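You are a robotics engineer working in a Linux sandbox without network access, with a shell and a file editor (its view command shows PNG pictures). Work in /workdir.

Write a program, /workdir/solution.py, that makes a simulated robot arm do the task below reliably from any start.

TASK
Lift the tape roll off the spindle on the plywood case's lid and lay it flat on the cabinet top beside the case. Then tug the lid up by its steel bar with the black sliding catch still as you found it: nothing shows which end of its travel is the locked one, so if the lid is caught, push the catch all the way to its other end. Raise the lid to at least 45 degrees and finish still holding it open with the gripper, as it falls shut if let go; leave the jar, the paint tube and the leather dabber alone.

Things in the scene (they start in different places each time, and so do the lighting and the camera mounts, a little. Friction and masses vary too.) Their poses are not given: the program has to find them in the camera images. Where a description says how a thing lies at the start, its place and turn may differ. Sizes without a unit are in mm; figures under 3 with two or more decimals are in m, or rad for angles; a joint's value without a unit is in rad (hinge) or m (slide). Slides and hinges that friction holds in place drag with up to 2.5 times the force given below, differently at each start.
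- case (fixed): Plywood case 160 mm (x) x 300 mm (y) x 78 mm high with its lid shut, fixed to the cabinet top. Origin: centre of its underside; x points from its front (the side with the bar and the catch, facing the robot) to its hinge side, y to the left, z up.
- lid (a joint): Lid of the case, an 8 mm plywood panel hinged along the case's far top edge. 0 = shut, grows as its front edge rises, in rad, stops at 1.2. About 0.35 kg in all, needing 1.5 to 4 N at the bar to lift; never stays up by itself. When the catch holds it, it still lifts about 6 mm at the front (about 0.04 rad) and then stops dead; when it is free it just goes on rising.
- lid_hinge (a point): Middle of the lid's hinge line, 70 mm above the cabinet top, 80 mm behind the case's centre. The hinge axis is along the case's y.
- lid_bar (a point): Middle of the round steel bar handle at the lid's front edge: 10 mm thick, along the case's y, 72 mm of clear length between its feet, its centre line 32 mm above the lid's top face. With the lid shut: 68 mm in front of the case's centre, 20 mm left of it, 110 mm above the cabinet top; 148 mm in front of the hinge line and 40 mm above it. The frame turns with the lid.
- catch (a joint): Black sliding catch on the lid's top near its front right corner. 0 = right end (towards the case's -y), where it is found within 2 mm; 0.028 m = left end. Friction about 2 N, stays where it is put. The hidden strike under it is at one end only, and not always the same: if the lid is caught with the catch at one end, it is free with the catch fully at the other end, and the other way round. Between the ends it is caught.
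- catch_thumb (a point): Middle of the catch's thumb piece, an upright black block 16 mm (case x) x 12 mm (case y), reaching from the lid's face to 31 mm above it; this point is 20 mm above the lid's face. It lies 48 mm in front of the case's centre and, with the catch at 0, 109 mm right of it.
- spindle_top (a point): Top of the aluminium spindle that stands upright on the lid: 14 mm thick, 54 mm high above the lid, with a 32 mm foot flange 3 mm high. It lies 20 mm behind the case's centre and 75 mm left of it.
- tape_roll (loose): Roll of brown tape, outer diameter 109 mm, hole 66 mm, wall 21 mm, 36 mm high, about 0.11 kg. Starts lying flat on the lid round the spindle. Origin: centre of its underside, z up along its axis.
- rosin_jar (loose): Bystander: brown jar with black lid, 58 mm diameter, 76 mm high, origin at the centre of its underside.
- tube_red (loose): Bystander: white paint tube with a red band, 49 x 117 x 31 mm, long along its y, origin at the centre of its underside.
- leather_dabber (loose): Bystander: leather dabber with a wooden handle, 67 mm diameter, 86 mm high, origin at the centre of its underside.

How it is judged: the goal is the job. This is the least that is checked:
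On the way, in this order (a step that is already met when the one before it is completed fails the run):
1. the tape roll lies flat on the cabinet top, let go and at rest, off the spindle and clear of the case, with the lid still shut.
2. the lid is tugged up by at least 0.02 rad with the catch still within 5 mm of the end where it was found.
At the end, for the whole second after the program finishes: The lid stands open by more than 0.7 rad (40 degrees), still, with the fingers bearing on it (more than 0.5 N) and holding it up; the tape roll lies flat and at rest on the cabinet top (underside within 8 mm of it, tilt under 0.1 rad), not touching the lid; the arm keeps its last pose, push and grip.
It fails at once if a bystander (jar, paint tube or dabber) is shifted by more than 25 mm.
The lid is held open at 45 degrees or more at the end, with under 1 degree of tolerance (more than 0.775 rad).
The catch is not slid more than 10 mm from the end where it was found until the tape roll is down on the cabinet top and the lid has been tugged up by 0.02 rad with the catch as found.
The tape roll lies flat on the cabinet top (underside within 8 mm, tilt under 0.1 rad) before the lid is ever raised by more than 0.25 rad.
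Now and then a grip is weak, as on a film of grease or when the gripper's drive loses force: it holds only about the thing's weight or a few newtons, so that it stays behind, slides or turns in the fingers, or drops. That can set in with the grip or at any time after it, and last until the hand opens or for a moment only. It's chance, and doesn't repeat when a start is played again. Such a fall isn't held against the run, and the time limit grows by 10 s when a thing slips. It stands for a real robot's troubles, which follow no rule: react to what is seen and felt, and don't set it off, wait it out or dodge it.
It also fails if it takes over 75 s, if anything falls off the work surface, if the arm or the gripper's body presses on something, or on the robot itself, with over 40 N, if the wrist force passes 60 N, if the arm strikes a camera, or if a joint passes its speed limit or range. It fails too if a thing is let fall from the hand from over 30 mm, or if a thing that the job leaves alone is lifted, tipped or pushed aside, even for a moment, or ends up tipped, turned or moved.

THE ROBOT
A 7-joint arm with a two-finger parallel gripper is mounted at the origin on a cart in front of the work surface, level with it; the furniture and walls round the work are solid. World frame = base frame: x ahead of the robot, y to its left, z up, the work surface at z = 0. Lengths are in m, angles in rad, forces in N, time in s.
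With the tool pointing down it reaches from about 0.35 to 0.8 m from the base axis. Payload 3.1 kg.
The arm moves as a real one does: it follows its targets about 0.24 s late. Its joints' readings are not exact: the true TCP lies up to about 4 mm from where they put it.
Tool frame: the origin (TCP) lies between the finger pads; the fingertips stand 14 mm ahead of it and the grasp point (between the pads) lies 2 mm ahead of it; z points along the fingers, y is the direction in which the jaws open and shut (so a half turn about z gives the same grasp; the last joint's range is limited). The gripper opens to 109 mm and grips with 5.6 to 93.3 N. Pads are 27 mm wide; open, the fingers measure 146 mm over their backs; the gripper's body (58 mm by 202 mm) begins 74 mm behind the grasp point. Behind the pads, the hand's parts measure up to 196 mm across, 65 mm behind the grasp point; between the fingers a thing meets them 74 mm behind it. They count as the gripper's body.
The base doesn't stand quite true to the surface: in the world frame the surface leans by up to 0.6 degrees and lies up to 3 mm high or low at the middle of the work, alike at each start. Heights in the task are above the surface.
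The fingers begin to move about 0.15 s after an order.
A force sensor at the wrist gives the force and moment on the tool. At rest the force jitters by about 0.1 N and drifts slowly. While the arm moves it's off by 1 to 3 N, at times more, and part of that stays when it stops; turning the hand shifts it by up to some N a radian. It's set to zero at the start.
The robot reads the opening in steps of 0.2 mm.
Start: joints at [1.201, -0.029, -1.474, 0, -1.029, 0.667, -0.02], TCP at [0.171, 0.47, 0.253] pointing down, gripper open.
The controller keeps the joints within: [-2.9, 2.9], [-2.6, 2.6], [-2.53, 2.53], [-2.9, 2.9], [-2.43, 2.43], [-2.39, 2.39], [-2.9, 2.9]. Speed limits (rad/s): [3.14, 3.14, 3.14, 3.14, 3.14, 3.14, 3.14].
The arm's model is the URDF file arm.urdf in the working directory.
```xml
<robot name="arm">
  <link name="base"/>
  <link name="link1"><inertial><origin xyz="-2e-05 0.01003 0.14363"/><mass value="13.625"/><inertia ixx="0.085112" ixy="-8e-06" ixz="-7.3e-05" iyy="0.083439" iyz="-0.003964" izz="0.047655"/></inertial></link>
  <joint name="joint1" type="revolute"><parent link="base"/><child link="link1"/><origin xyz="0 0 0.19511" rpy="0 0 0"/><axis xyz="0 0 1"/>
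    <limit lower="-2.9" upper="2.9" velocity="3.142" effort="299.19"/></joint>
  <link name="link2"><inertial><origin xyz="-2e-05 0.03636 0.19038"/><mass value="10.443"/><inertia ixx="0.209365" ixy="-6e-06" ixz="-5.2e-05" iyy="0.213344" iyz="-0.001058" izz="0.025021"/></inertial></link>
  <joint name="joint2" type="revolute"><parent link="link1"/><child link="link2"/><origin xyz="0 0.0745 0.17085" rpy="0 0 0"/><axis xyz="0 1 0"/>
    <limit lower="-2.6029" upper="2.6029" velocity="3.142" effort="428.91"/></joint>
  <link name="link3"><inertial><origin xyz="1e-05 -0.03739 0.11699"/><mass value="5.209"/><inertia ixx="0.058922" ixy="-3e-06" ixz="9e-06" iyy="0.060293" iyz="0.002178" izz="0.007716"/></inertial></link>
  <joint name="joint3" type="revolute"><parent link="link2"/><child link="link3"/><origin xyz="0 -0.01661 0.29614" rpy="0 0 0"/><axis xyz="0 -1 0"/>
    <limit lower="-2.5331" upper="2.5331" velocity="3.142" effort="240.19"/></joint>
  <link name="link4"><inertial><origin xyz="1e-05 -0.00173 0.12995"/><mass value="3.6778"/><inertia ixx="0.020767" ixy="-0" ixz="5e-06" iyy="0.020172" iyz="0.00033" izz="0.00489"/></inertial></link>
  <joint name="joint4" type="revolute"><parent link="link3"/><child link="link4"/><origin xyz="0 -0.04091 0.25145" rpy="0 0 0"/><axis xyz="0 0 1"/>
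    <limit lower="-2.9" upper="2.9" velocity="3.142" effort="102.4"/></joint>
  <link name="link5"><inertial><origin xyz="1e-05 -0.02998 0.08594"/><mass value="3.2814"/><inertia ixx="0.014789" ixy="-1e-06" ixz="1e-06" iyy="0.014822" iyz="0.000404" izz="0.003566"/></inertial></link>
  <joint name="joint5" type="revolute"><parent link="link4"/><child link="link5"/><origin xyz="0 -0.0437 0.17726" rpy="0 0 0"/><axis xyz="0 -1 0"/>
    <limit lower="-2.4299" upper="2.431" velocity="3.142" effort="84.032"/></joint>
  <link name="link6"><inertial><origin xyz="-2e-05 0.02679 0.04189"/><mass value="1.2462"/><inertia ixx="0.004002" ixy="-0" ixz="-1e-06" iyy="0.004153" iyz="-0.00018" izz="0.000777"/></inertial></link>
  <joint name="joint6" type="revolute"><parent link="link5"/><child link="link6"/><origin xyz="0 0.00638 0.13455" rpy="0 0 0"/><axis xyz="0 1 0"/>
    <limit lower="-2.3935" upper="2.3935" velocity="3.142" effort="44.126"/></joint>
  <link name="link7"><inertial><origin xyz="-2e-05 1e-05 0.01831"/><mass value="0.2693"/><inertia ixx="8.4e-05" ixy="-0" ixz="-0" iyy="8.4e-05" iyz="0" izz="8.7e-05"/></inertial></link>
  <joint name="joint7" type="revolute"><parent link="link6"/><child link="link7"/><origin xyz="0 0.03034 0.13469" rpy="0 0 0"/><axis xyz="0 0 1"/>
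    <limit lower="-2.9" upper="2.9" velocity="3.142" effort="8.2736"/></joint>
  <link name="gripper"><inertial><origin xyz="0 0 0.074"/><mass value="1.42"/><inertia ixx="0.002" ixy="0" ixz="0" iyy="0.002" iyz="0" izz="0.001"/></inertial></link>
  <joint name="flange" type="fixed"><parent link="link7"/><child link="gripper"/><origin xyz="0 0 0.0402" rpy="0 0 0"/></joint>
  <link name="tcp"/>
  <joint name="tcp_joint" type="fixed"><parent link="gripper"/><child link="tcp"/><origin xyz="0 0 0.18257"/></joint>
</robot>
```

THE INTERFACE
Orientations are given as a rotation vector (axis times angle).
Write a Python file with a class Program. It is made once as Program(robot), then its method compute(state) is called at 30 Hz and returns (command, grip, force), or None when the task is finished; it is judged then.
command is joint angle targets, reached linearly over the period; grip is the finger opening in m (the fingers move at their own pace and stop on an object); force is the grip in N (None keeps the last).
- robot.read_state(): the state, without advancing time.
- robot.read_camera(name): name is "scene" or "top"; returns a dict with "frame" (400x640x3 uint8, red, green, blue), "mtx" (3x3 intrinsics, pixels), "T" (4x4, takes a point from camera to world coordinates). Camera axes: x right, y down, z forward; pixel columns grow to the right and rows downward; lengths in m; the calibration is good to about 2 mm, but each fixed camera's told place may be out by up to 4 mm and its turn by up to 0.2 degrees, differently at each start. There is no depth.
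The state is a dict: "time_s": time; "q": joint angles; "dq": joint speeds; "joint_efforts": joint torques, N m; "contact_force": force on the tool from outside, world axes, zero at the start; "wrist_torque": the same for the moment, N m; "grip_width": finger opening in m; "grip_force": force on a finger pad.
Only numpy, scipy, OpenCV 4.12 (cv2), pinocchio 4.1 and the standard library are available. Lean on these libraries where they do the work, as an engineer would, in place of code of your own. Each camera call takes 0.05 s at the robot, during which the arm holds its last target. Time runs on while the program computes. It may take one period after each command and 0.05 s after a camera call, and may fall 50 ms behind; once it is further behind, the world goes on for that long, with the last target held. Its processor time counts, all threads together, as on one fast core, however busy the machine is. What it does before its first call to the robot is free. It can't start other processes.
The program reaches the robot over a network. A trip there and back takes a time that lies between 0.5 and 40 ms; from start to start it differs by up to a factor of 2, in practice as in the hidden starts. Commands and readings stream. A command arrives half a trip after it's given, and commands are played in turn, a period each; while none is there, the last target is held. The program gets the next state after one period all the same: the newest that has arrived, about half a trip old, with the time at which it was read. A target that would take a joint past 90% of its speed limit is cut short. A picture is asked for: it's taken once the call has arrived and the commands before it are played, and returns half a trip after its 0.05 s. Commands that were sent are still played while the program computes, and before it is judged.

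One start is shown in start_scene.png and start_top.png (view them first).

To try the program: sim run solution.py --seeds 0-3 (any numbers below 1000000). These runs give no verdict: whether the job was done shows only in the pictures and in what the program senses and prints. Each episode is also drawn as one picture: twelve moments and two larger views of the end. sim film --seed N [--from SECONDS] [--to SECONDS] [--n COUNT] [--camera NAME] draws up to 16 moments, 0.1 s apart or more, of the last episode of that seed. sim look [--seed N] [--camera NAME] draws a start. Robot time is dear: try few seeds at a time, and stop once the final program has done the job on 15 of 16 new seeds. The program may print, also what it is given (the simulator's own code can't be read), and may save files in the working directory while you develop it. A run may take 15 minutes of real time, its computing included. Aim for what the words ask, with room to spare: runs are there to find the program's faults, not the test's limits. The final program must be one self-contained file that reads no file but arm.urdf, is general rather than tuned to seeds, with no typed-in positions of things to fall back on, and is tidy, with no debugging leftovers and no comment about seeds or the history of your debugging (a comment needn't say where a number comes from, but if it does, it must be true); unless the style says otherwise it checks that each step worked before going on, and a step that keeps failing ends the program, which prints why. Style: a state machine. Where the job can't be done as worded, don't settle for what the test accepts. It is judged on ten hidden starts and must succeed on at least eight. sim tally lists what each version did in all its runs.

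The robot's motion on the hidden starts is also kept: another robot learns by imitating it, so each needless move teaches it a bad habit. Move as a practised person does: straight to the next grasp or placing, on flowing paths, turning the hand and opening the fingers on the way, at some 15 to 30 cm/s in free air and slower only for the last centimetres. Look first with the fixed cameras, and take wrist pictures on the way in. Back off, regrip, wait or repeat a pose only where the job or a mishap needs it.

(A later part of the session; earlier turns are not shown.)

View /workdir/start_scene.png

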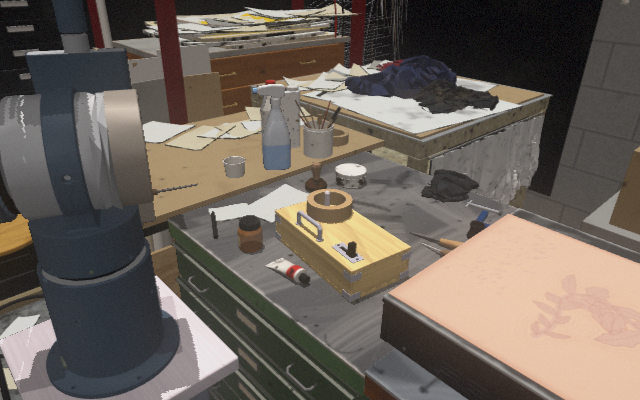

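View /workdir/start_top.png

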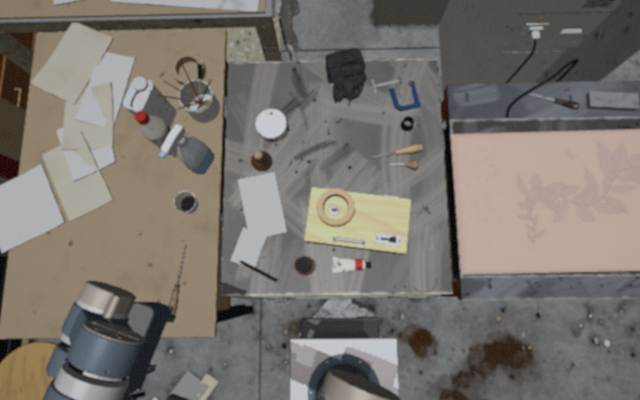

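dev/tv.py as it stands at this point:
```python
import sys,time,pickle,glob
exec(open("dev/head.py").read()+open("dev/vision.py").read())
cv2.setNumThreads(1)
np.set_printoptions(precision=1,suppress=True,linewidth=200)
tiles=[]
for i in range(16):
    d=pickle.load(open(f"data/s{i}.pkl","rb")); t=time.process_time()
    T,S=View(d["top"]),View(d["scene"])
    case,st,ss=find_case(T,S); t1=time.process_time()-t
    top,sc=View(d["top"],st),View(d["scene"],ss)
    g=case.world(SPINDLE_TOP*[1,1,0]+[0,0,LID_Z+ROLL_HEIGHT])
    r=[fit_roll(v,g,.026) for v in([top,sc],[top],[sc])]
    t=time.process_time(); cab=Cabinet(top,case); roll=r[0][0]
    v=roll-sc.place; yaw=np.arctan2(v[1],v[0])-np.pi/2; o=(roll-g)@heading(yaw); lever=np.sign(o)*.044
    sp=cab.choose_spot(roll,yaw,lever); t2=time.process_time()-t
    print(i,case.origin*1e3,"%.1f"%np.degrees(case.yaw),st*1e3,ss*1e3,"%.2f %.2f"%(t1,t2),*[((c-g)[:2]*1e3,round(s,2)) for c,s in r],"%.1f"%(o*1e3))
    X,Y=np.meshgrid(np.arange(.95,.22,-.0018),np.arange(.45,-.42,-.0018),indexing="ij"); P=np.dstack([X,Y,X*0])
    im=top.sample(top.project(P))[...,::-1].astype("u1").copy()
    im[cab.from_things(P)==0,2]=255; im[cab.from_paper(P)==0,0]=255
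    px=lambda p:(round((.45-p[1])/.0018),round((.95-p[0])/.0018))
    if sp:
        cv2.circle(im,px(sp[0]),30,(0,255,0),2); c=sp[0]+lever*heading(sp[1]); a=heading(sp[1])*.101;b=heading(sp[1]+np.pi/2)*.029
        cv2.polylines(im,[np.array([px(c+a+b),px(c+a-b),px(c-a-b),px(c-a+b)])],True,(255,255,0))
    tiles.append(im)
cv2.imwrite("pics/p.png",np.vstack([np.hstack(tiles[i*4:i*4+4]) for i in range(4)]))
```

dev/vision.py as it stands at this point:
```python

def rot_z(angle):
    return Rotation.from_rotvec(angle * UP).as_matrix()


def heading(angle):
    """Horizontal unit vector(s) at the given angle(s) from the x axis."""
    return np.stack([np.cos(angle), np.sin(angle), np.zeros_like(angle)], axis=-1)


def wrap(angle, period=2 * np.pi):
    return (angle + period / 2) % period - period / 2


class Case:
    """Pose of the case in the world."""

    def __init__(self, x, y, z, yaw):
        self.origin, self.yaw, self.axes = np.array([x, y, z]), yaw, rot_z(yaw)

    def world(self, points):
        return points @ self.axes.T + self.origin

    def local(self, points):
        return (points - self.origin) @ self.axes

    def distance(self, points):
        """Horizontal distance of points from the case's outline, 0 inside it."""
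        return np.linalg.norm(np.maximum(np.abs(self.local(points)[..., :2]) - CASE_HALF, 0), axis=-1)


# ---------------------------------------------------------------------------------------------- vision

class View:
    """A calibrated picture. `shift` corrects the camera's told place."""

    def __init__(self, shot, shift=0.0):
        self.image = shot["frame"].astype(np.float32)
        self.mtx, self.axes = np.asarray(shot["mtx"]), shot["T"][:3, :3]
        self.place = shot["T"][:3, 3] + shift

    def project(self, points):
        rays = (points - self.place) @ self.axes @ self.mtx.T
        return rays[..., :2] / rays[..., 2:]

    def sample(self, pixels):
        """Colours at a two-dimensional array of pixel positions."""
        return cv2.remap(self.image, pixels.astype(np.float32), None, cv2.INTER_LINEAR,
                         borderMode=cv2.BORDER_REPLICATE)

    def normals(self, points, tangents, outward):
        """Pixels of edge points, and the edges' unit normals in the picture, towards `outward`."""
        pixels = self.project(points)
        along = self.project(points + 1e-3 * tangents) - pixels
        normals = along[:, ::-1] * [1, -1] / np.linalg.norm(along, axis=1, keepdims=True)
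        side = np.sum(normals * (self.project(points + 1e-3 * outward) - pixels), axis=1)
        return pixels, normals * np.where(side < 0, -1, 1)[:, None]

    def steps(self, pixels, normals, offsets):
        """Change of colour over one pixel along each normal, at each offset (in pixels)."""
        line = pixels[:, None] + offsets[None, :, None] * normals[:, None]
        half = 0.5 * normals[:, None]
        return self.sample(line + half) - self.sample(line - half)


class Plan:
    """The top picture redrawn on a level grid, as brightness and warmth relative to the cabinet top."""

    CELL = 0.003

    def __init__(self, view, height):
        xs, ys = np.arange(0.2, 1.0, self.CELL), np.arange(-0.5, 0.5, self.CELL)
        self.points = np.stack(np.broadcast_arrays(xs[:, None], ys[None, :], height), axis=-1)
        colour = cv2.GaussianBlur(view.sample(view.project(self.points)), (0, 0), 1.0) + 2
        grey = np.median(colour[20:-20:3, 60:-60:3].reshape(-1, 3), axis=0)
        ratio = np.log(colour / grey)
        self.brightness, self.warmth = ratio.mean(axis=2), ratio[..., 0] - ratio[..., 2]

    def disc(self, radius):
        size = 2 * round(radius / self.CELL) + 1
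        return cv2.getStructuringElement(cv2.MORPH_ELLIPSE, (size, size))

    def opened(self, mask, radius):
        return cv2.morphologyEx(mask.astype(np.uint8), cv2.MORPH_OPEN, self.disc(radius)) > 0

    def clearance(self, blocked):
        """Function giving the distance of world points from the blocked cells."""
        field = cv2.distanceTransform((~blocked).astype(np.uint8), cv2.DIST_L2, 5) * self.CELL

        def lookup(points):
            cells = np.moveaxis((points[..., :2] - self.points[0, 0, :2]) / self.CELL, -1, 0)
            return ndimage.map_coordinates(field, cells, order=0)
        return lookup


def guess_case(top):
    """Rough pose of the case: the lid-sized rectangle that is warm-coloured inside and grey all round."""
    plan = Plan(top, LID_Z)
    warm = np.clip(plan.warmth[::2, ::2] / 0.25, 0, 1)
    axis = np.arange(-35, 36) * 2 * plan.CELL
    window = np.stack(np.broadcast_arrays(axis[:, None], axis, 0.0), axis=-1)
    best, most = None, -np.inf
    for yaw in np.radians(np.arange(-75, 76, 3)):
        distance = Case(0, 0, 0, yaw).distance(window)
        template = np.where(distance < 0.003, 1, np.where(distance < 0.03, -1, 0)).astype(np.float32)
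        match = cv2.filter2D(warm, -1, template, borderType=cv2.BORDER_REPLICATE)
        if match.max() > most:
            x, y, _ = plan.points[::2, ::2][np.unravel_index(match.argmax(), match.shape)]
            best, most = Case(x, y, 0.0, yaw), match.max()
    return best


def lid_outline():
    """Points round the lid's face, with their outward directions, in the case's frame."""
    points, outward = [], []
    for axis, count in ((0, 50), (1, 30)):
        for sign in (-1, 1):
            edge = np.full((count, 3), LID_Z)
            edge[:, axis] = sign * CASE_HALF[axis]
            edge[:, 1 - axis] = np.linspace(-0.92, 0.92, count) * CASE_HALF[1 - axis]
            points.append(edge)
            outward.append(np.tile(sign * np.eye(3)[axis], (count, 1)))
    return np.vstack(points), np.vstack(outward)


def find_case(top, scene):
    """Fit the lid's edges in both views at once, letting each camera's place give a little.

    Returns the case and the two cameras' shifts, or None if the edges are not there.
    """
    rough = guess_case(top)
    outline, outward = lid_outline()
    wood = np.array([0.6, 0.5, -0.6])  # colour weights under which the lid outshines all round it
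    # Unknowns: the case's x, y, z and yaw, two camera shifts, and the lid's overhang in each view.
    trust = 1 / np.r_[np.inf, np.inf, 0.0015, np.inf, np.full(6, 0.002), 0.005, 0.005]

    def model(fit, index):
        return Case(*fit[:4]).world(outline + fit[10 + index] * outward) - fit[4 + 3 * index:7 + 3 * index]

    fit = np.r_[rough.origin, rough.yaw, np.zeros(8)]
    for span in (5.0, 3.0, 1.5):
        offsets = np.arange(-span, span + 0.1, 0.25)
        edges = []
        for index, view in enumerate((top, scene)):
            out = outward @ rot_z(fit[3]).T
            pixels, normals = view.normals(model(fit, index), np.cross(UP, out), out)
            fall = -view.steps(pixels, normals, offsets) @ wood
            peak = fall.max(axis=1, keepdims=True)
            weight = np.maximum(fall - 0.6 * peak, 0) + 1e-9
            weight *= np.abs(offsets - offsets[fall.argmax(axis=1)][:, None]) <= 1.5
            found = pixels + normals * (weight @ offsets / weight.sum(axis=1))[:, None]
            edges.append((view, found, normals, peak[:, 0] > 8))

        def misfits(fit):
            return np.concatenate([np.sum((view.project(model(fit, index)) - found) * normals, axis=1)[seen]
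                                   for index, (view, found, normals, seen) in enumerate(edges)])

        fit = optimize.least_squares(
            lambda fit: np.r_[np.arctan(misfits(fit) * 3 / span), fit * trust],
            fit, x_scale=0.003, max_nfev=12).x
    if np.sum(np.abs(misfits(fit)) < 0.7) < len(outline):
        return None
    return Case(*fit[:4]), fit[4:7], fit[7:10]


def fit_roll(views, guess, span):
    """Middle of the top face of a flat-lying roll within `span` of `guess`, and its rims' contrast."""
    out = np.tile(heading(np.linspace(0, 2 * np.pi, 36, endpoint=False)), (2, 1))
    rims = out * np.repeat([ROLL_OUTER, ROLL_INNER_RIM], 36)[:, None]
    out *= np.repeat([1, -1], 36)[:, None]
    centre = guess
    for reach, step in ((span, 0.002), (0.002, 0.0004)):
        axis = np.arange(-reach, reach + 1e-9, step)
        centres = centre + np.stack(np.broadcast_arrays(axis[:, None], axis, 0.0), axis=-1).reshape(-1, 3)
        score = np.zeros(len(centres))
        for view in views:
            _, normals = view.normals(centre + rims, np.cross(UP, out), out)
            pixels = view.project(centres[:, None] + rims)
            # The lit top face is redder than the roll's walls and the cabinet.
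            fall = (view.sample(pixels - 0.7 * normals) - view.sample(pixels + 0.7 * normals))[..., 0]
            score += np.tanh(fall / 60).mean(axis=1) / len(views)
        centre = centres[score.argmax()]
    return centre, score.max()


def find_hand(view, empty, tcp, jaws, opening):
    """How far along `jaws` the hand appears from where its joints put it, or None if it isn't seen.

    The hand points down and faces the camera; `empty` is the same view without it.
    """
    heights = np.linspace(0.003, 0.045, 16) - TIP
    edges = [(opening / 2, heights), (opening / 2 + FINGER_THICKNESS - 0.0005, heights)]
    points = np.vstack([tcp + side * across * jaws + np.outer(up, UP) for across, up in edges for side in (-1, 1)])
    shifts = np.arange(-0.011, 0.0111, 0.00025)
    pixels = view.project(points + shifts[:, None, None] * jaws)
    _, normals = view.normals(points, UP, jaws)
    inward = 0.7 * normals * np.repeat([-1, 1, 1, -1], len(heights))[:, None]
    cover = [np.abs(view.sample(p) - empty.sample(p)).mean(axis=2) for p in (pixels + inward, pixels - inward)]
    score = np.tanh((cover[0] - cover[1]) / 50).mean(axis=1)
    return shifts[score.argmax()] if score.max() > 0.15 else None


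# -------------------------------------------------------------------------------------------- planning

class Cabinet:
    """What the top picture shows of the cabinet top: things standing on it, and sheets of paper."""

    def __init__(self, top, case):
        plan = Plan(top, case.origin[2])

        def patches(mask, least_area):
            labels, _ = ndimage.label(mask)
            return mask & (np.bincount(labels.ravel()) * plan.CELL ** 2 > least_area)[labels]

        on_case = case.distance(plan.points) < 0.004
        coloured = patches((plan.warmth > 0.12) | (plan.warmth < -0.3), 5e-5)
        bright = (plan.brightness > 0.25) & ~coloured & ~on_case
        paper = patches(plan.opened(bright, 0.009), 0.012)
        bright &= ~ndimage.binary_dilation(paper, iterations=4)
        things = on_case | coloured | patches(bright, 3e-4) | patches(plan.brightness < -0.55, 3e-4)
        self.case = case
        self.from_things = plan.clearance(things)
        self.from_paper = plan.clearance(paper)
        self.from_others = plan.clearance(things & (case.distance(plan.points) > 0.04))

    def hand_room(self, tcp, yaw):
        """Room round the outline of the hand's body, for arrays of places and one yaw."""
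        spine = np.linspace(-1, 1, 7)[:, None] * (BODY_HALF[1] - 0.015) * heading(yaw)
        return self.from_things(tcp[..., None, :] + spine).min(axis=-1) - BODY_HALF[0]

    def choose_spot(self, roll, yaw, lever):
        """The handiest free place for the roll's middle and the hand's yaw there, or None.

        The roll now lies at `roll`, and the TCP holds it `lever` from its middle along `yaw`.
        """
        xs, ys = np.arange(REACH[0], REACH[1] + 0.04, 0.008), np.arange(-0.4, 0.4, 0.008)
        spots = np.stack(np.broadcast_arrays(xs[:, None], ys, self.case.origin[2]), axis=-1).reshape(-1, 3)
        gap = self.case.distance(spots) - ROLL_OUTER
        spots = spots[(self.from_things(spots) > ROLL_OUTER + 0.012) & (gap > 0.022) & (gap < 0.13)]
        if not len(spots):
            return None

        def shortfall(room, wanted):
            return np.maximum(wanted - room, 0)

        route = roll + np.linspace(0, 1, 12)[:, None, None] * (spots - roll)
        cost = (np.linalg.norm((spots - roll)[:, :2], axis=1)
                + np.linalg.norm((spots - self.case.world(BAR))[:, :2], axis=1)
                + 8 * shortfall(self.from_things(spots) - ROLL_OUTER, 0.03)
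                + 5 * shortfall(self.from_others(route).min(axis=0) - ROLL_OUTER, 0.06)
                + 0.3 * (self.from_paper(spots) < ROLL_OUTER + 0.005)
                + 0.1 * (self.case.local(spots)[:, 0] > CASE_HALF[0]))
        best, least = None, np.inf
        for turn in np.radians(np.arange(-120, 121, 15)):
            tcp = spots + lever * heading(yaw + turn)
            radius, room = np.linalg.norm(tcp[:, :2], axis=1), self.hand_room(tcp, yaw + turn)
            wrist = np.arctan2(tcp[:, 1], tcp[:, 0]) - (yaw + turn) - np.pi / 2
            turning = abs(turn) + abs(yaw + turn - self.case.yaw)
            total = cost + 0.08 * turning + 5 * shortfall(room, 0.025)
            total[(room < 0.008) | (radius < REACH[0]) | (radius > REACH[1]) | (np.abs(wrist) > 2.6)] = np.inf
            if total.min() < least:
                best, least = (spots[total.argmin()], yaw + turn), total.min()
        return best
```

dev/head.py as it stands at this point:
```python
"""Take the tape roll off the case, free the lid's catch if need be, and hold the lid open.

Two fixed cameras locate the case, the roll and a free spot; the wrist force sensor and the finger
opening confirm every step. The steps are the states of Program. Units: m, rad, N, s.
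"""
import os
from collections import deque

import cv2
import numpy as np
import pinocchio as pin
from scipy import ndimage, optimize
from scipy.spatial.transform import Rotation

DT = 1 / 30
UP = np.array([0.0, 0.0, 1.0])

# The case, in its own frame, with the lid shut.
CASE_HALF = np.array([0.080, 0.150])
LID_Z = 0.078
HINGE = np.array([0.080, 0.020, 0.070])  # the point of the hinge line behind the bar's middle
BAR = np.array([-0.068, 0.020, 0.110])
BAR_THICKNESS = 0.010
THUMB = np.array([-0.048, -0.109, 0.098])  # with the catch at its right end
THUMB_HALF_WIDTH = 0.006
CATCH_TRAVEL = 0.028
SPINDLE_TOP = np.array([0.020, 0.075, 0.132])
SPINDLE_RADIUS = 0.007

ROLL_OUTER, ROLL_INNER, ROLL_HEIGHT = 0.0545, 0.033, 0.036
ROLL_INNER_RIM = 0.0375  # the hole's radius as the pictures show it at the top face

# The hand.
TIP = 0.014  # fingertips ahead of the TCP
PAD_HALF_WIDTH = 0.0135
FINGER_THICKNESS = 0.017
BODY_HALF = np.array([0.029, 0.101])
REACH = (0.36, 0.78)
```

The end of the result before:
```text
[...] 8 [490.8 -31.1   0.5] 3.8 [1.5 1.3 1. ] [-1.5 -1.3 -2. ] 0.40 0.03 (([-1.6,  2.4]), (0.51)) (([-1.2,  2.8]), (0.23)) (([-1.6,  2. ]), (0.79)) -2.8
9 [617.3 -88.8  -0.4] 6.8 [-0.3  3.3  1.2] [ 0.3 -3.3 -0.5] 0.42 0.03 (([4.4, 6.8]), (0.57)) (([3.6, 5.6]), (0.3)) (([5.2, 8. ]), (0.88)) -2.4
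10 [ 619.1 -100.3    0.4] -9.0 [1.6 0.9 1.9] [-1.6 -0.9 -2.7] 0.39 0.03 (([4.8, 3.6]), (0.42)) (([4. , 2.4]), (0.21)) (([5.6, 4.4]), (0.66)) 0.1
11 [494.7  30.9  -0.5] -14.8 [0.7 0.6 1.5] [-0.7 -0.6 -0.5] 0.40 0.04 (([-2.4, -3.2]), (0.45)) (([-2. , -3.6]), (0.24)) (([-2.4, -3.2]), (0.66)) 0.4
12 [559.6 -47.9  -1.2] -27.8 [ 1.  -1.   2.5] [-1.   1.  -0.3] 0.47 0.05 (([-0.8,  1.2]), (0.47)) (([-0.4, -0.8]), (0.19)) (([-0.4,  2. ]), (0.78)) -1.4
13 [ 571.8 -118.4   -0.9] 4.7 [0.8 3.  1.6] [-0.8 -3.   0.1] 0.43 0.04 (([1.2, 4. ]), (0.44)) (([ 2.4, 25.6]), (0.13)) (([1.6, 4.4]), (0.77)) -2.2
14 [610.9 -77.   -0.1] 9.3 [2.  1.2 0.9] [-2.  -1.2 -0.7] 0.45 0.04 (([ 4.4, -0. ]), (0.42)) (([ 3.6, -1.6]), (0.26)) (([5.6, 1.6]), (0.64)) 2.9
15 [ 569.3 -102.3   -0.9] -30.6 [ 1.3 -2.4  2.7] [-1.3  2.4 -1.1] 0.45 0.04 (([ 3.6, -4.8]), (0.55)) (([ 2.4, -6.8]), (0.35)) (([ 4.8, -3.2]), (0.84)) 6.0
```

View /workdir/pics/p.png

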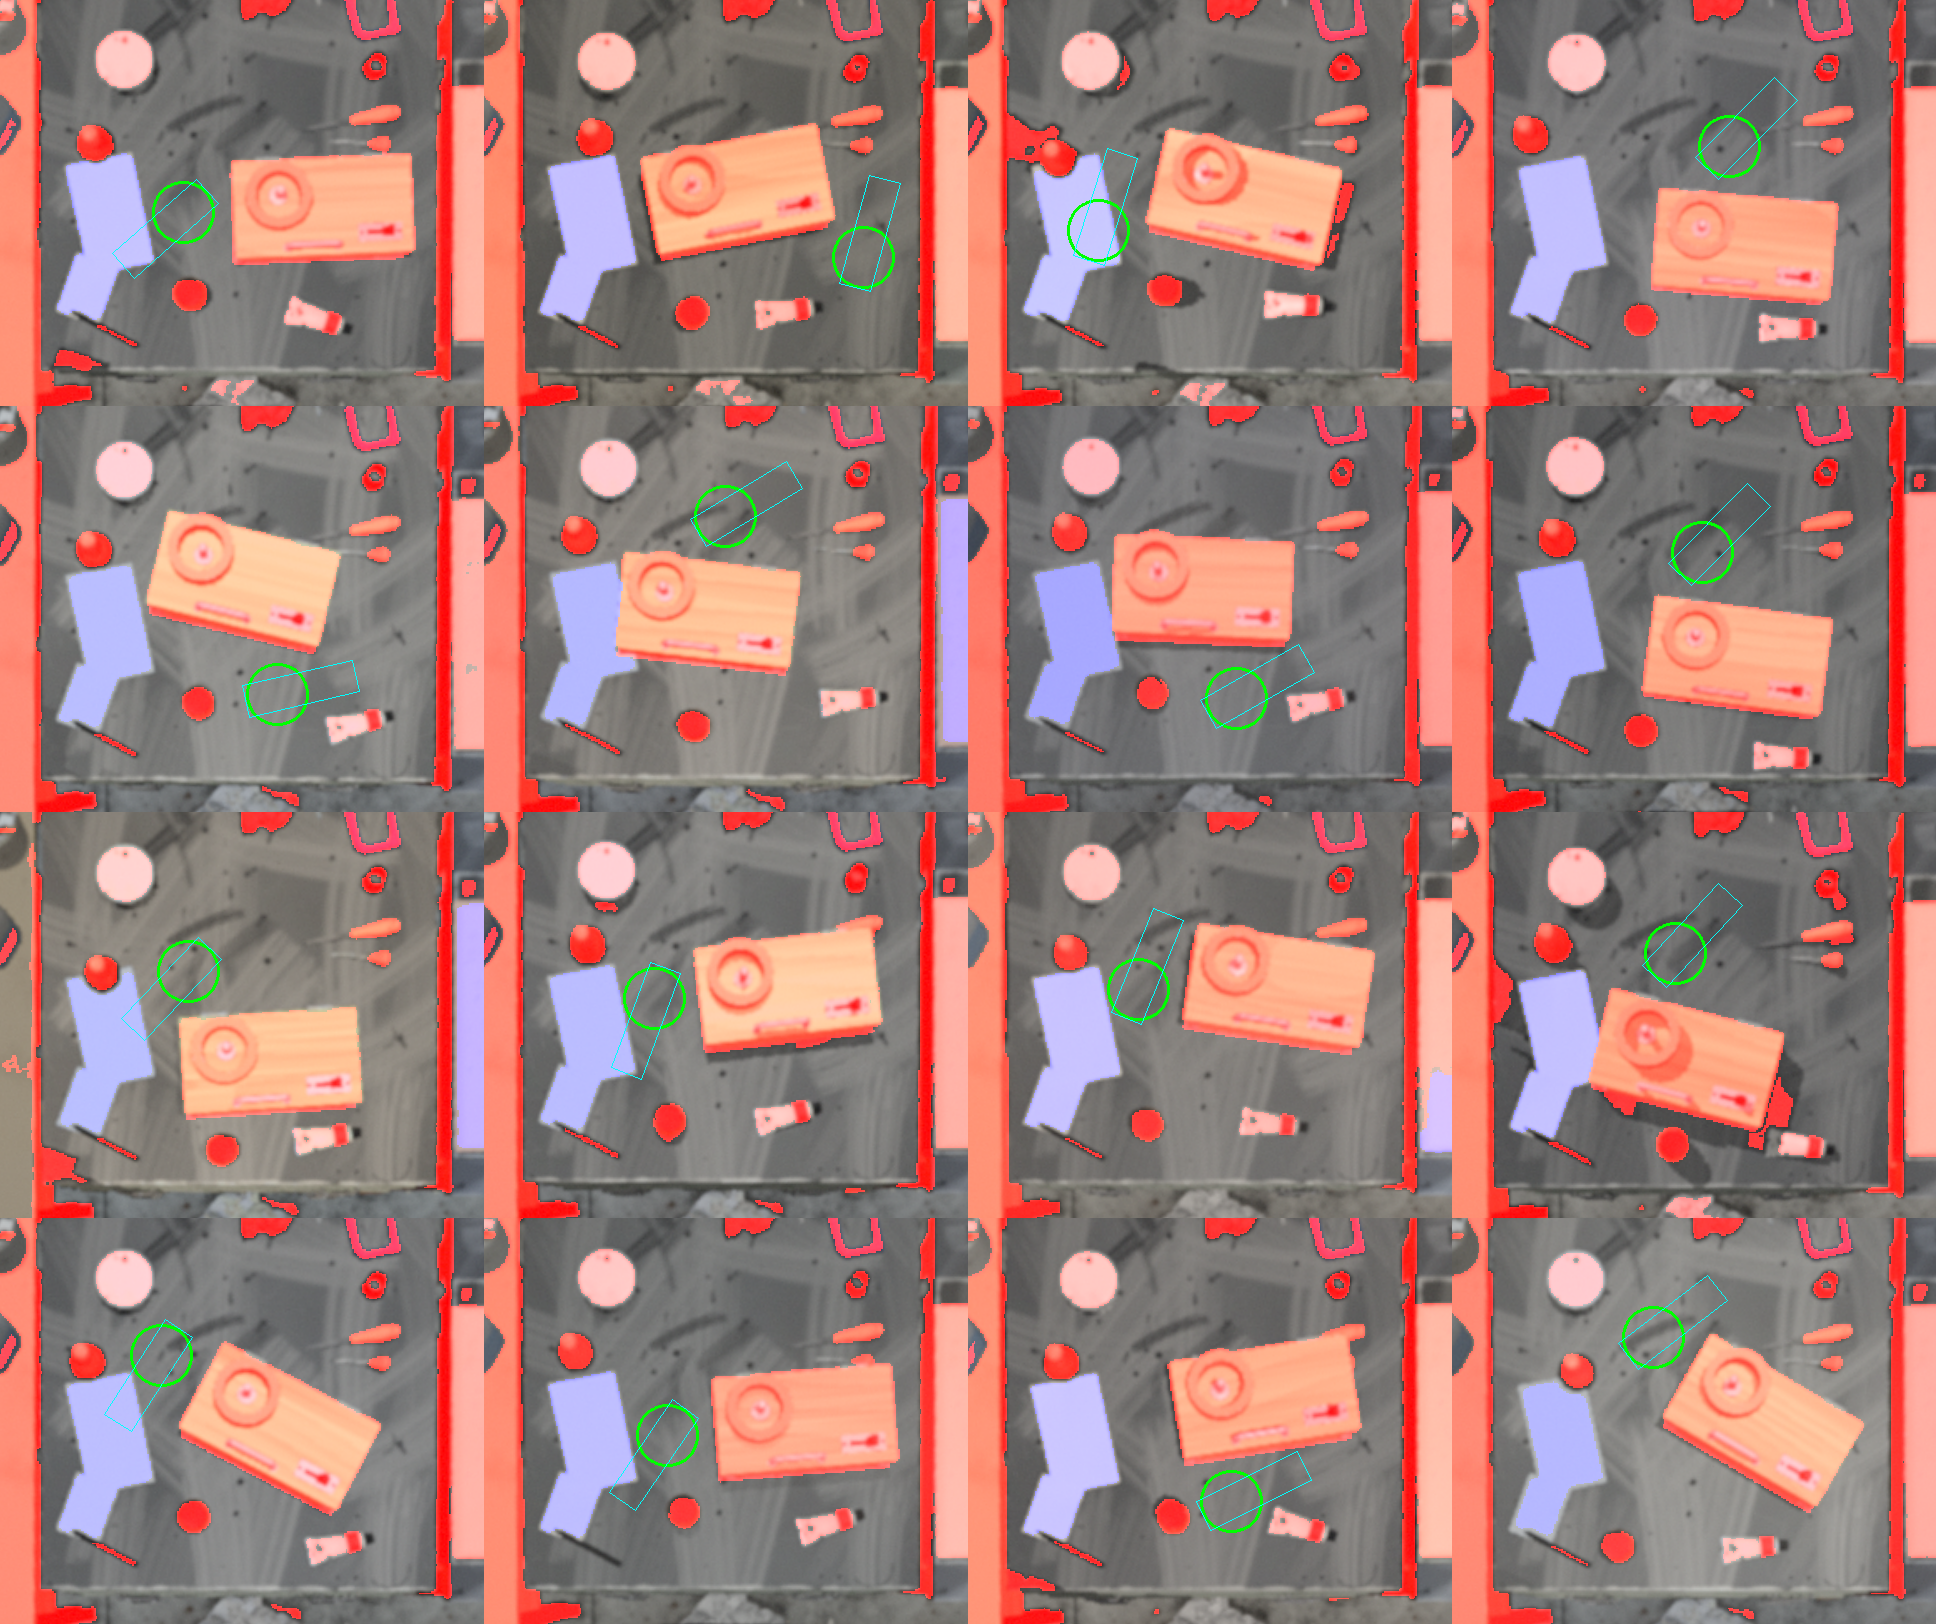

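```bash
cd /workdir; python - <<'E'
s=open("dev/vision.py").read()
s=s.replace("warm = np.clip(plan.warmth[::2, ::2] / 0.25, 0, 1)","warm = cv2.blur(np.clip(plan.warmth / 0.25, 0, 1), (3, 3))[::3, ::3]")
s=s.replace("np.arange(-35, 36) * 2 * plan.CELL","np.arange(-23, 24) * 3 * plan.CELL").replace("plan.points[::2, ::2]","plan.points[::3, ::3]").replace("np.arange(-75, 76, 3)","np.arange(-64, 65, 4)")
s=s.replace("for span in (5.0, 3.0, 1.5):","for span in (6.0, 4.0, 2.5, 1.5):")
s=s.replace("""        things = on_case | coloured | patches(bright, 3e-4) | patches(plan.brightness < -0.55, 3e-4)
""","""        marked = cv2.morphologyEx((coloured | bright | (plan.brightness < -0.55)).astype(np.uint8),
                                  cv2.MORPH_CLOSE, plan.disc(0.006)) > 0
        things = on_case | coloured | patches(marked, 4e-4)
""")
s=s.replace("""                + 5 * shortfall(self.from_others(route)""","""                + 6 * shortfall(self.from_others(spots) - ROLL_OUTER, 0.045)
                + 4 * shortfall(self.from_others(route)""").replace("+ 0.3 * (self.from_paper","+ 0.25 * (self.from_paper")
open("dev/vision.py","w").write(s)
E
cat > dev/motion.py <<'E'


# ---------------------------------------------------------------------------------------------- motion

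def pose(place, yaw, tilt=0.0):
    """A hand pose: TCP place, heading of the jaws' axis, and lean of the hand towards that heading."""
    return np.r_[place, yaw, tilt]


def level(point, height):
    return np.r_[point[:2], height]


class Arm:
    """Kinematics of the arm."""

    DOWN = np.array([[0.0, 1.0, 0.0], [1.0, 0.0, 0.0], [0.0, 0.0, -1.0]])  # tool axes at yaw 0, tilt 0

    def __init__(self):
        beside = os.path.join(os.path.dirname(os.path.abspath(__file__)), "arm.urdf")
        self.model = pin.buildModelFromUrdf(beside if os.path.exists(beside) else "arm.urdf")
        self.data = self.model.createData()
        self.frame = self.model.getFrameId("tcp")

    def placement(self, q):
        pin.framesForwardKinematics(self.model, self.data, q)
        return self.data.oMf[self.frame].copy()

    def pose(self, q):
        tcp = self.placement(q)
        yaw, tilt, _ = Rotation.from_matrix(tcp.rotation @ self.DOWN.T).as_euler("ZYX")
        return pose(tcp.translation, yaw, tilt)

    def solve(self, target, q, posture):
        """Joint angles near q for the target pose, with the spare freedom drifting towards `posture`."""
        axes = Rotation.from_euler("ZY", target[3:]).as_matrix() @ self.DOWN
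        drift = 0.03 * (posture - q) * [0, 0, 0, 1, 1, 1, 0]
        for _ in range(3):
            tcp = self.placement(q)
            error = np.r_[target[:3] - tcp.translation, pin.log3(axes @ tcp.rotation.T)]
            jacobian = pin.computeFrameJacobian(self.model, self.data, q, self.frame, pin.LOCAL_WORLD_ALIGNED)
            step = np.linalg.solve(jacobian @ jacobian.T + 1e-5 * np.eye(6), error - jacobian @ drift)
            q, drift = q + drift + jacobian.T @ step, np.zeros(7)
        return np.clip(q, self.model.lowerPositionLimit + 0.03, self.model.upperPositionLimit - 0.03)


class Leg(NamedTuple):
    """A straight run to `end`, whose corner with the next leg is rounded over `blend`."""
    end: np.ndarray
    speed: float
    blend: float = 0.0
    opening: float | None = None  # ordered as the leg begins


def trajectory(start, legs):
    """(pose, leg) for each period of a smooth run from rest to rest along the legs."""
    scale = np.array([1, 1, 1, 0.17, 0.17])  # length that a radian of turn counts for
    corners = np.array([start] + [leg.end for leg in legs]) * scale
    lengths = np.linalg.norm(np.diff(corners, axis=0), axis=1) + 1e-9
    directions = np.diff(corners, axis=0) / lengths[:, None]
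    points, owners, cut = [corners[:1]], [0], 0.0
    for i, leg in enumerate(legs):
        ahead = directions[i + 1] if i + 1 < len(legs) else 0 * directions[i]
        cut = min(leg.blend, lengths[i] - cut, 0.7 * lengths[i + 1]) if i + 1 < len(legs) else 0.0
        before, after = corners[i + 1] - cut * directions[i], corners[i + 1] + cut * ahead
        u = np.linspace(0, 1, 41)[1:, None]
        points.append(points[-1][-1] * (1 - u) + before * u)
        points.append(before * (1 - u) ** 2 + corners[i + 1] * 2 * u * (1 - u) + after * u ** 2)
        owners += [i] * 60 + [min(i + 1, len(legs) - 1)] * 20
    points = np.vstack(points)
    distinct = np.r_[True, np.linalg.norm(np.diff(points, axis=0), axis=1) > 1e-7]
    points, owners = points[distinct], np.array(owners)[distinct]
    if len(points) < 3:
        return []

    steps = np.linalg.norm(np.diff(points, axis=0), axis=1)
    bend = np.linalg.norm(np.diff(np.diff(points, axis=0) / steps[:, None], axis=0), axis=1)
    curvature = np.r_[0, 2 * bend / (steps[1:] + steps[:-1]), 0] + 1e-9
    speed = np.minimum([legs[i].speed for i in owners], np.sqrt(ACCELERATION / curvature))
    speed[[0, -1]] = 0
    gain = 2 * ACCELERATION * np.r_[0, np.cumsum(steps)]
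    squared = np.minimum.accumulate(speed ** 2 - gain) + gain
    squared = np.minimum.accumulate((squared + gain)[::-1])[::-1] - gain
    speed = np.sqrt(np.maximum(squared, 0))
    times = np.r_[0, np.cumsum(2 * steps / (speed[1:] + speed[:-1] + 1e-9))]
    ticks = np.minimum(np.arange(DT, times[-1] + DT, DT), times[-1])
    poses = np.column_stack([np.interp(ticks, times, column) for column in (points / scale).T])
    return list(zip(poses, (legs[i] for i in owners[np.searchsorted(times, ticks)])))


# --------------------------------------------------------------------------------------- state machine

class Failure(Exception):
    """The job cannot be finished; the message says why."""


class Program:
    """Each state is a generator that yields once a period and returns the next state, or None at the end.

    survey -> reach_roll -> grip_roll -> carry_roll -> reach_bar -> grip_bar -> raise_lid -> hold_lid
    A caught lid leads from raise_lid through push_catch back to reach_bar. A lost roll leads through
    find_roll_again, and a lost bar straight back to reach_bar.
    """

    def __init__(self, robot):
        cv2.setNumThreads(1)
        self.robot, self.arm = robot, Arm()
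        self.reading = robot.read_state()
        self.q = self.posture = np.array(self.reading["q"])
        self.target = self.arm.pose(self.q)
        self.opening, self.grip_force = self.reading["grip_width"], ROLL_GRIP
        self.forces = deque(maxlen=12)
        self.setbacks = Counter()
        self.offset = np.zeros(3)  # from a place as the cameras give it to the same place as the joints do
        self.catch_at_left = False
        self.machine = self.run()

    def compute(self, state):
        self.reading = state
        self.forces.append(np.array(state["contact_force"]))
        if not next(self.machine, False):
            return None
        self.q = self.arm.solve(self.target + np.r_[self.offset, 0, 0], self.q, self.posture)
        return self.q, self.opening, self.grip_force

    def run(self):
        state = self.survey
        try:
            while state:
                self.say(state.__name__)
                state = yield from state()
        except Failure as reason:
            self.say(f"giving up: {reason}")

    # Sensing and moving

    def say(self, text):
        print(f"{self.reading['time_s']:5.1f} s  {text}")

    def setback(self, what, allowed=4):
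        """Count a step that didn't work; one that keeps failing ends the program."""
        self.setbacks[what] += 1
        if self.setbacks[what] > allowed:
            raise Failure(f"{what}, {self.setbacks[what]} times")
        self.say(what)

    @property
    def hand(self):
        """The measured pose of the hand."""
        return self.arm.pose(self.reading["q"]) - np.r_[self.offset, 0, 0]

    @property
    def width(self):
        return self.reading["grip_width"]

    def steady_force(self):
        return np.mean(self.forces, axis=0)

    def look(self, name):
        return View(self.robot.read_camera(name), self.camera_shift[name])

    def wait(self, seconds, until=lambda: None):
        """Hold the target for the time given, or until the test gives a result, which is returned."""
        for _ in range(round(seconds / DT)):
            if result := until():
                return result
            yield True
        return until()

    def move(self, *legs, until=lambda: None):
        """Run along the legs, unless the test gives a result first, which is returned."""
        for target, leg in trajectory(self.target, legs):
            if result := until():
                return result
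            self.target = target
            if leg.opening is not None:
                self.opening = leg.opening
            yield True
        return None

    def feel(self, *legs, against, limit):
        """Run along the legs, stopping where the force along `against` grows by `limit`. True if it did."""
        rest = self.steady_force()

        def touching():
            return (self.forces[-1] - rest) @ against > limit

        touched = ((yield from self.move(*legs, until=touching))
                   or (yield from self.wait(0.6, lambda: touching() or self.arrived())) and touching())
        if touched:
            self.target[:3] = self.hand[:3]
        return bool(touched)

    def arrived(self, within=0.002):
        return np.linalg.norm(self.hand[:3] - self.target[:3]) < within

    def close(self, force):
        """Shut the fingers and wait for them to stop."""
        self.opening, self.grip_force = 0.0, force
        yield from self.wait(1.2, lambda: self.reading["grip_force"] > 0.7 * force or self.width < 0.002)

    def height(self, above_cabinet):
        """TCP height that puts the fingertips so far above the cabinet top."""
        return self.case.origin[2] + above_cabinet + TIP

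    def hop(self, place, yaw, clear, opening):
        """Legs that rise until the fingertips are `clear` above the cabinet, and cross to above `place`."""
        here, z = self.target, self.height(clear)
        rise = [Leg(pose(level(here, z), *here[3:]), FAST, 0.018)] if here[2] < z - 0.005 else []
        return rise + [Leg(pose(level(place, z), yaw), FAST, 0.022, opening)]

    # States

    def survey(self):
        """Find the case, the roll and the free parts of the cabinet top."""
        shots = {name: self.robot.read_camera(name) for name in ("top", "scene")}
        found = find_case(View(shots["top"]), View(shots["scene"]))
        if found is None:
            self.setback("the case is not in the pictures", 2)
            yield True
            return self.survey
        self.case, *shifts = found
        self.camera_shift = dict(zip(shots, shifts))
        top, self.empty_scene = (View(shots[name], self.camera_shift[name]) for name in shots)
        self.cabinet = Cabinet(top, self.case)
        guess = self.case.world(level(SPINDLE_TOP, LID_Z + ROLL_HEIGHT))
        self.roll, contrast = fit_roll([top, self.empty_scene], guess, 0.026)
        if contrast < 0.25:
            self.setback("the roll is not on the spindle in the pictures", 2)
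            yield True
            return self.survey
        return self.reach_roll

    def reach_roll(self):
        """Bring one finger over the gap between the spindle and the roll's wall.

        The gap leaves only a few millimetres of play, so the jaws are set square to the scene camera's
        line of sight, where a picture on the way down shows how far the hand is off.
        """
        sight = self.roll - self.empty_scene.place
        yaw = np.arctan2(sight[1], sight[0]) - np.pi / 2
        jaws = heading(yaw)
        spindle = (self.case.world(SPINDLE_TOP) - self.roll) @ jaws
        side = -1 if spindle > 0 else 1
        play = ROLL_PAD_SEAT + abs(spindle) - SPINDLE_RADIUS - FINGER_THICKNESS
        inner_pad, outer_pad = ROLL_PAD_SEAT - min(0.55 * play, 0.006), ROLL_OUTER + 0.006
        self.outward = side * jaws
        self.grasp = self.roll + (inner_pad + outer_pad) / 2 * self.outward
        self.grasp[2] += TIP - ROLL_DEPTH
        self.lever = side * (inner_pad + outer_pad) / 2 - side * (outer_pad - ROLL_OUTER - ROLL_PAD_SEAT + inner_pad) / 2
        self.placing = self.cabinet.choose_spot(self.roll, yaw, self.lever)
        if self.placing is None:
            raise Failure("no free place for the roll beside the case")

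        above = level(self.grasp, self.height(SPINDLE_TOP[2] + 0.012))
        yield from self.move(*self.hop(above, yaw, SPINDLE_TOP[2] + 0.055, outer_pad - inner_pad),
                             Leg(pose(above, yaw), 0.08))
        view = self.look("scene")
        self.reading = self.robot.read_state()
        error = find_hand(view, self.empty_scene, self.hand[:3], jaws, self.width)
        self.say(f"hand off by {error} play {play:.4f} side {side}")
        if error is not None:
            self.offset -= error * jaws
            self.target[:3] += error * jaws
        return self.grip_roll

    def grip_roll(self):
        """Lower the fingers either side of the wall and pinch it."""
        yaw = self.target[3]
        mouth = level(self.grasp, self.height(SPINDLE_TOP[2] + 0.008))
        entered = level(self.grasp, self.roll[2] + TIP - 0.006)
        blocked = yield from self.feel(Leg(pose(mouth, yaw), SLOW, 0.002), Leg(pose(entered, yaw), SLOW),
                                       Leg(pose(self.grasp, yaw), 0.06), against=UP, limit=6.0)
        if blocked:
            self.setback("a finger landed on the spindle or the roll")
            on_spindle = self.hand[2] - TIP > self.roll[2] + 0.009
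            self.grasp += (0.003 if on_spindle else -0.003) * self.outward
            yield from self.move(Leg(pose(level(self.target, mouth[2]), yaw), 0.1))
            return self.grip_roll
        yield from self.close(ROLL_GRIP)
        if not self.holds_roll():
            self.setback("the fingers missed the roll's wall")
            return self.find_roll_again
        return self.carry_roll

    def holds_roll(self):
        return 0.015 < self.width < 0.031

    def carry_roll(self):
        """Lift the roll clear of the spindle, take it to the free spot and set it down by feel."""
        spot, yaw = self.placing
        seat = level(spot + self.lever * heading(yaw), self.height(ROLL_HEIGHT - ROLL_DEPTH))
        clear = SPINDLE_TOP[2] + 0.030 + ROLL_HEIGHT - ROLL_DEPTH
        lost = yield from self.move(*self.hop(seat, yaw, clear, None), Leg(pose(seat + 0.012 * UP, yaw), 0.2),
                                    until=lambda: not self.holds_roll())
        landed = not lost and (yield from self.feel(Leg(pose(seat - 0.012 * UP, yaw), CREEP), against=UP, limit=4.0))
        self.say(f"landed {landed} at {self.hand[2] - seat[2]:.4f} w {self.width:.4f}")
        if not (landed and self.holds_roll() and abs(self.hand[2] - seat[2]) < 0.010):
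            self.setback("the roll slipped")
            return self.find_roll_again
        self.opening = BAR_OPENING + 0.004
        yield from self.wait(0.6, lambda: self.width > 0.031)
        return self.reach_bar

    def find_roll_again(self):
        raise Failure("todo")
        yield

    def bar_pose(self, angle):
        """Pose of the hand holding the bar with the lid open by `angle`."""
        turn = Rotation.from_euler("y", [angle, HAND_FOLLOWS * angle])
        place = HINGE + turn[0].apply(BAR - HINGE) + turn[1].apply((TIP - BAR_DEPTH) * UP)
        return pose(self.case.world(place), self.case.yaw, HAND_FOLLOWS * angle)

    def lid_angle(self):
        """The lid's angle, going by the hand on its bar."""
        now, shut = self.case.local(self.hand[:3]) - HINGE, self.case.local(self.bar_pose(0.0)[:3]) - HINGE
        return np.arctan2(now[2], -now[0]) - np.arctan2(shut[2], -shut[0])

    def reach_bar(self):
        """Bring the open fingers down either side of the bar."""
        grasp = self.bar_pose(0.0)
        clear = SPINDLE_TOP[2] + 0.025 if self.case.distance(self.target[:3]) > 0.02 else BAR[2] + 0.03
        yield from self.move(*self.hop(grasp, grasp[3], clear, BAR_OPENING),
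                             Leg(pose(grasp[:3] + 0.026 * UP, grasp[3]), 0.12))
        if (yield from self.feel(Leg(grasp, 0.06), against=UP, limit=8.0)):
            self.setback("a finger landed on something by the bar", 2)
            return self.reach_bar
        return self.grip_bar

    def give_way(self, direction, rest):
        """Let the hand drift along `direction` until it no longer strains on the bar that way."""
        strain = (self.forces[-1] - rest) @ direction
        strain -= np.clip(strain, -2.0, 2.0)
        self.offset += np.clip(GIVE * strain, -0.015, 0.015) * DT * direction

    def grip_bar(self):
        """Pinch the bar, letting it centre the hand."""
        self.rest = self.steady_force()
        self.opening, self.grip_force = 0.0, BAR_GRIP
        for _ in range(45):
            yield True
            self.give_way(self.case.axes[:, 0], self.rest)
            if self.holds_bar() and self.reading["grip_force"] > 0.6 * BAR_GRIP:
                break
        if not self.holds_bar():
            self.setback("the fingers missed the bar")
            return self.reach_bar
        return self.raise_lid

    def holds_bar(self):
        return abs(self.width - BAR_THICKNESS) < 0.003

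    def raise_lid(self):
        """Tug the lid up gently and, if it comes, carry on round the hinge."""
        angle = rate = 0.0
        while angle < OPEN_ANGLE:
            spoke = self.case.axes @ Rotation.from_euler("y", angle).apply(BAR - HINGE)
            spoke /= np.linalg.norm(spoke)
            pull = (self.rest - self.forces[-1]) @ np.cross(self.case.axes[:, 1], spoke)
            if self.width < BAR_THICKNESS - 0.003:
                self.setback("the bar slipped out of the fingers")
                return self.reach_bar
            if pull > CAUGHT_PULL:
                self.say(f"caught at {self.lid_angle():.3f}")
                return self.lower_lid
            limit = TUG_RATE if self.lid_angle() < 0.06 else RAISE_RATE
            rate = min(rate + 2.5 * DT, limit, np.sqrt(3.0 * (OPEN_ANGLE - angle)))
            angle = min(angle + rate * DT, OPEN_ANGLE)
            self.target = self.bar_pose(angle)
            self.give_way(spoke, self.rest)
            yield True
        return self.hold_lid

    def lower_lid(self):
        """The lid is caught: put it down and let go."""
        self.setback("the lid is caught", 3)
        self.target = self.bar_pose(min(self.lid_angle(), 0.04))
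        yield from self.move(Leg(self.bar_pose(0.005), 0.06))
        self.opening = BAR_OPENING - 0.008
        yield from self.wait(0.6, lambda: self.width > 0.014)
        return self.push_catch

    def push_catch(self):
        """Push the catch to its other end with the side of the shut fingers, until it is felt to stop."""
        way = -1 if self.catch_at_left else 1
        along, yaw = way * self.case.axes[:, 1], self.case.yaw
        thumb = self.case.world(THUMB + [0, CATCH_TRAVEL * self.catch_at_left, 0])
        touch = level(thumb - (THUMB_HALF_WIDTH + PAD_HALF_WIDTH) * along, self.height(LID_Z + 0.013))
        start, end = touch - 0.010 * along, touch + CATCH_TRAVEL * along
        yield from self.move(*self.hop(start, yaw, BAR[2] + 0.03, 0.0), Leg(pose(start, yaw), 0.12, 0.006),
                             Leg(pose(touch, yaw), 0.05))
        stopped = yield from self.feel(Leg(pose(end - 0.006 * along, yaw), 0.04),
                                       Leg(pose(end + 0.010 * along, yaw), CREEP), against=-along, limit=CATCH_STOP_PUSH)
        self.say(f"stopped {stopped} at {(self.hand[:3] - end) @ along:.4f}")
        arrived = stopped and abs((self.hand[:3] - end) @ along) < 0.009
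        self.target[:3] -= 0.003 * along
        if not arrived:
            self.setback("the catch did not reach its end", 2)
            return self.push_catch
        self.catch_at_left = not self.catch_at_left
        return self.reach_bar

    def hold_lid(self):
        """Come to rest and check that the bar is still in the fingers, high enough."""
        yield from self.wait(0.7, lambda: not self.holds_bar())
        if not self.holds_bar():
            self.setback("the bar slipped out of the fingers")
            return self.reach_bar
        if self.lid_angle() < OPEN_ANGLE - 0.06:
            raise Failure("the hand did not get the lid high enough")
        self.say(f"done: the lid is held open at {np.degrees(self.lid_angle()):.0f} degrees")
        return None
E
python - <<'E'
h=open("dev/head.py").read()
h=h.replace("from collections import deque\n","from collections import Counter, deque\nfrom typing import NamedTuple\n")
h=h.replace("REACH = (0.36, 0.78)\n",'''REACH = (0.36, 0.78)

# Speeds.
FAST, SLOW, CREEP = 0.28, 0.035, 0.018
ACCELERATION = 0.8
TUG_RATE, RAISE_RATE = 0.13, 0.8  # of the lid, rad/s
GIVE = 0.0008  # m/s of yielding for each newton of strain on the bar

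# Grips. A depth is how far the fingertips reach below the roll's top or the bar's middle.
ROLL_GRIP, ROLL_DEPTH = 35.0, 0.022
ROLL_PAD_SEAT = np.sqrt(ROLL_INNER ** 2 - PAD_HALF_WIDTH ** 2)  # a flat pad in the hole, from its middle
BAR_GRIP, BAR_DEPTH, BAR_OPENING = 20.0, 0.015, 0.036
CAUGHT_PULL, CATCH_STOP_PUSH = 9.0, 10.0

OPEN_ANGLE = np.radians(55)
HAND_FOLLOWS = 0.5  # share of the lid's turn that the hand makes too, keeping its fingertips off the lid
''')
open("dev/head.py","w").write(h)
E
cat dev/head.py dev/vision.py dev/motion.py > solution.py
cat > dev/wrap.py <<'E'

import pickle as _p, time as _t
_Base=Program
class _R:
    def __init__(s,r): s.r=r; s.shots=[]
    def read_state(s): return s.r.read_state()
    def read_camera(s,n):
        c=s.r.read_camera(n); s.shots.append((n,c,s.r.read_state())); return c
class Program(_Base):
    def __init__(s,r):
        s.L=[]; s.last=""; super().__init__(_R(r))
    def say(s,t): s.last=t; super().say(t)
    def compute(s,st):
        o=super().compute(st)
        s.L.append(dict(st=st,tg=s.target.copy(),hand=s.hand,off=s.offset.copy(),g=s.opening,name=s.last,q=s.q.copy()))
        if o is None:
            f="/workdir/data/log_%d.pkl"%(abs(s.case.origin[0]*1e3)); print(f)
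            _p.dump((s.L,s.robot.shots,s.case.origin,s.case.yaw,s.camera_shift),open(f,"wb"))
        return o
E
cat > dev/pl.py <<'E'
import pickle,sys,numpy as np
np.set_printoptions(precision=1,suppress=True,linewidth=200,floatmode="fixed",sign=" ")
L=pickle.load(open(sys.argv[1],"rb"))[0]; a,b,k=map(float,sys.argv[2:5])
for l in L[::int(k)]:
    s=l["st"]
    if a<=s["time_s"]<=b: print("%.2f"%s["time_s"],l["name"][:10].ljust(10),l["hand"][:3]*1e3,(l["tg"]-l["hand"])[:3]*1e3,"F",s["contact_force"],"w%.1f g%.1f"%(s["grip_width"]*1e3,s["grip_force"]),l["off"]*1e3)
E
cat solution.py dev/wrap.py > dev/w.py; OPENBLAS_NUM_THREADS=1 python dev/tv.py | cut -c1-80; sim run dev/w.py --seeds 0-1
```

```text
0 [ 563.5 -119.7   -0.7] 2.2 [0.5 1.7 1.7] [-0.5 -1.7 -0.6] 0.40 0.07 (array([-2
1 [593.3  -2.7  -1.2] 11.3 [ 3.3 -1.   2.8] [-3.3  1.  -0.7] 0.26 0.04 (array([ 
2 [579.7 -41.8   0.1] -13.3 [-2.   2.6  0. ] [ 2.  -2.6 -0.2] 0.26 0.03 (array([
3 [498.6 -68.9  -0.6] -5.0 [-0.4  2.8  1.7] [ 0.4 -2.8 -0.6] 0.30 0.05 (array([3
4 [621.6  14.8  -0.7] -13.8 [0.9 1.2 3.3] [-0.9 -1.2 -2. ] 0.32 0.05 (array([5.2
5 [566.3  49.3  -0.7] -6.5 [0.9 1.3 2.9] [-0.9 -1.3 -1.6] 0.30 0.04 (array([6.8,
6 [605.9  29.   -0. ] -2.4 [0.8 2.7 2.5] [-0.8 -2.7 -2.5] 0.27 0.05 (array([6.4,
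7 [490.1 -56.4  -1.9] -7.9 [-0.3  1.2  2.4] [ 0.3 -1.2  1. ] 0.25 0.04 (array([2
8 [490.9 -31.1   0.5] 3.8 [1.5 1.3 1. ] [-1.5 -1.3 -1.9] 0.26 0.04 (array([-1.6,
9 [617.3 -88.8  -0.4] 6.8 [-0.3  3.3  1.2] [ 0.3 -3.3 -0.4] 0.25 0.04 (array([4.
10 [ 619.1 -100.3    0.4] -9.0 [1.7 0.9 1.9] [-1.7 -0.9 -2.7] 0.22 0.03 (array([
11 [494.7  30.8  -0.5] -14.8 [0.7 0.6 1.5] [-0.7 -0.6 -0.6] 0.25 0.04 (array([-2
12 [559.6 -47.9  -1.2] -27.8 [ 1.  -1.   2.4] [-1.   1.  -0.3] 0.25 0.04 (array(
13 [ 571.8 -118.4   -0.9] 4.7 [0.8 3.  1.6] [-0.8 -3.   0.1] 0.25 0.04 (array([1
14 [610.9 -77.   -0.1] 9.3 [2.  1.2 0.9] [-2.  -1.2 -0.7] 0.24 0.04 (array([ 4.4
15 [ 569.3 -102.3   -0.9] -30.6 [ 1.3 -2.4  2.8] [-1.3  2.4 -1.1] 0.24 0.05 (arr
seed 0: ran (17.67 s, 0.38 s of it while the program computed)
  peaks (forces smoothed over 0.04 s; joint_speed as a share of its limit): {'wrist_N': 14.68, 'joint_speed': 0.36}
  printed:
      0.0 s  survey
      0.0 s  reach_roll
      4.5 s  hand off by 0.005000000000000015 play 0.0098 side -1
      4.5 s  grip_roll
      6.6 s  carry_roll
      9.7 s  landed True at 0.0009 w 0.0177
     10.0 s  reach_bar
     13.1 s  grip_bar
     13.4 s  raise_lid
     15.6 s  hold_lid
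     16.3 s  done: the lid is held open at 54 degrees
    /workdir/data/log_563.pkl
seed 1: ran (8.12 s, 0.12 s of it while the program computed)
  peaks (forces smoothed over 0.04 s; joint_speed as a share of its limit): {'wrist_N': 3.11, 'joint_speed': 0.28}
  printed:
      0.0 s  survey
      0.0 s  reach_roll
      4.3 s  hand off by 0.0005000000000000109 play 0.0098 side 1
      4.3 s  grip_roll
      6.2 s  carry_roll
      6.8 s  landed False at 0.1121 w 0.0082
      6.8 s  the roll slipped
      6.8 s  find_roll_again
      6.8 s  giving up: todo
    /workdir/data/log_593.pkl
seed 0 drawn, picture: /workdir/pics/film_19_0.png
seed 1 drawn, picture: /workdir/pics/film_19_1.png
2 run
```

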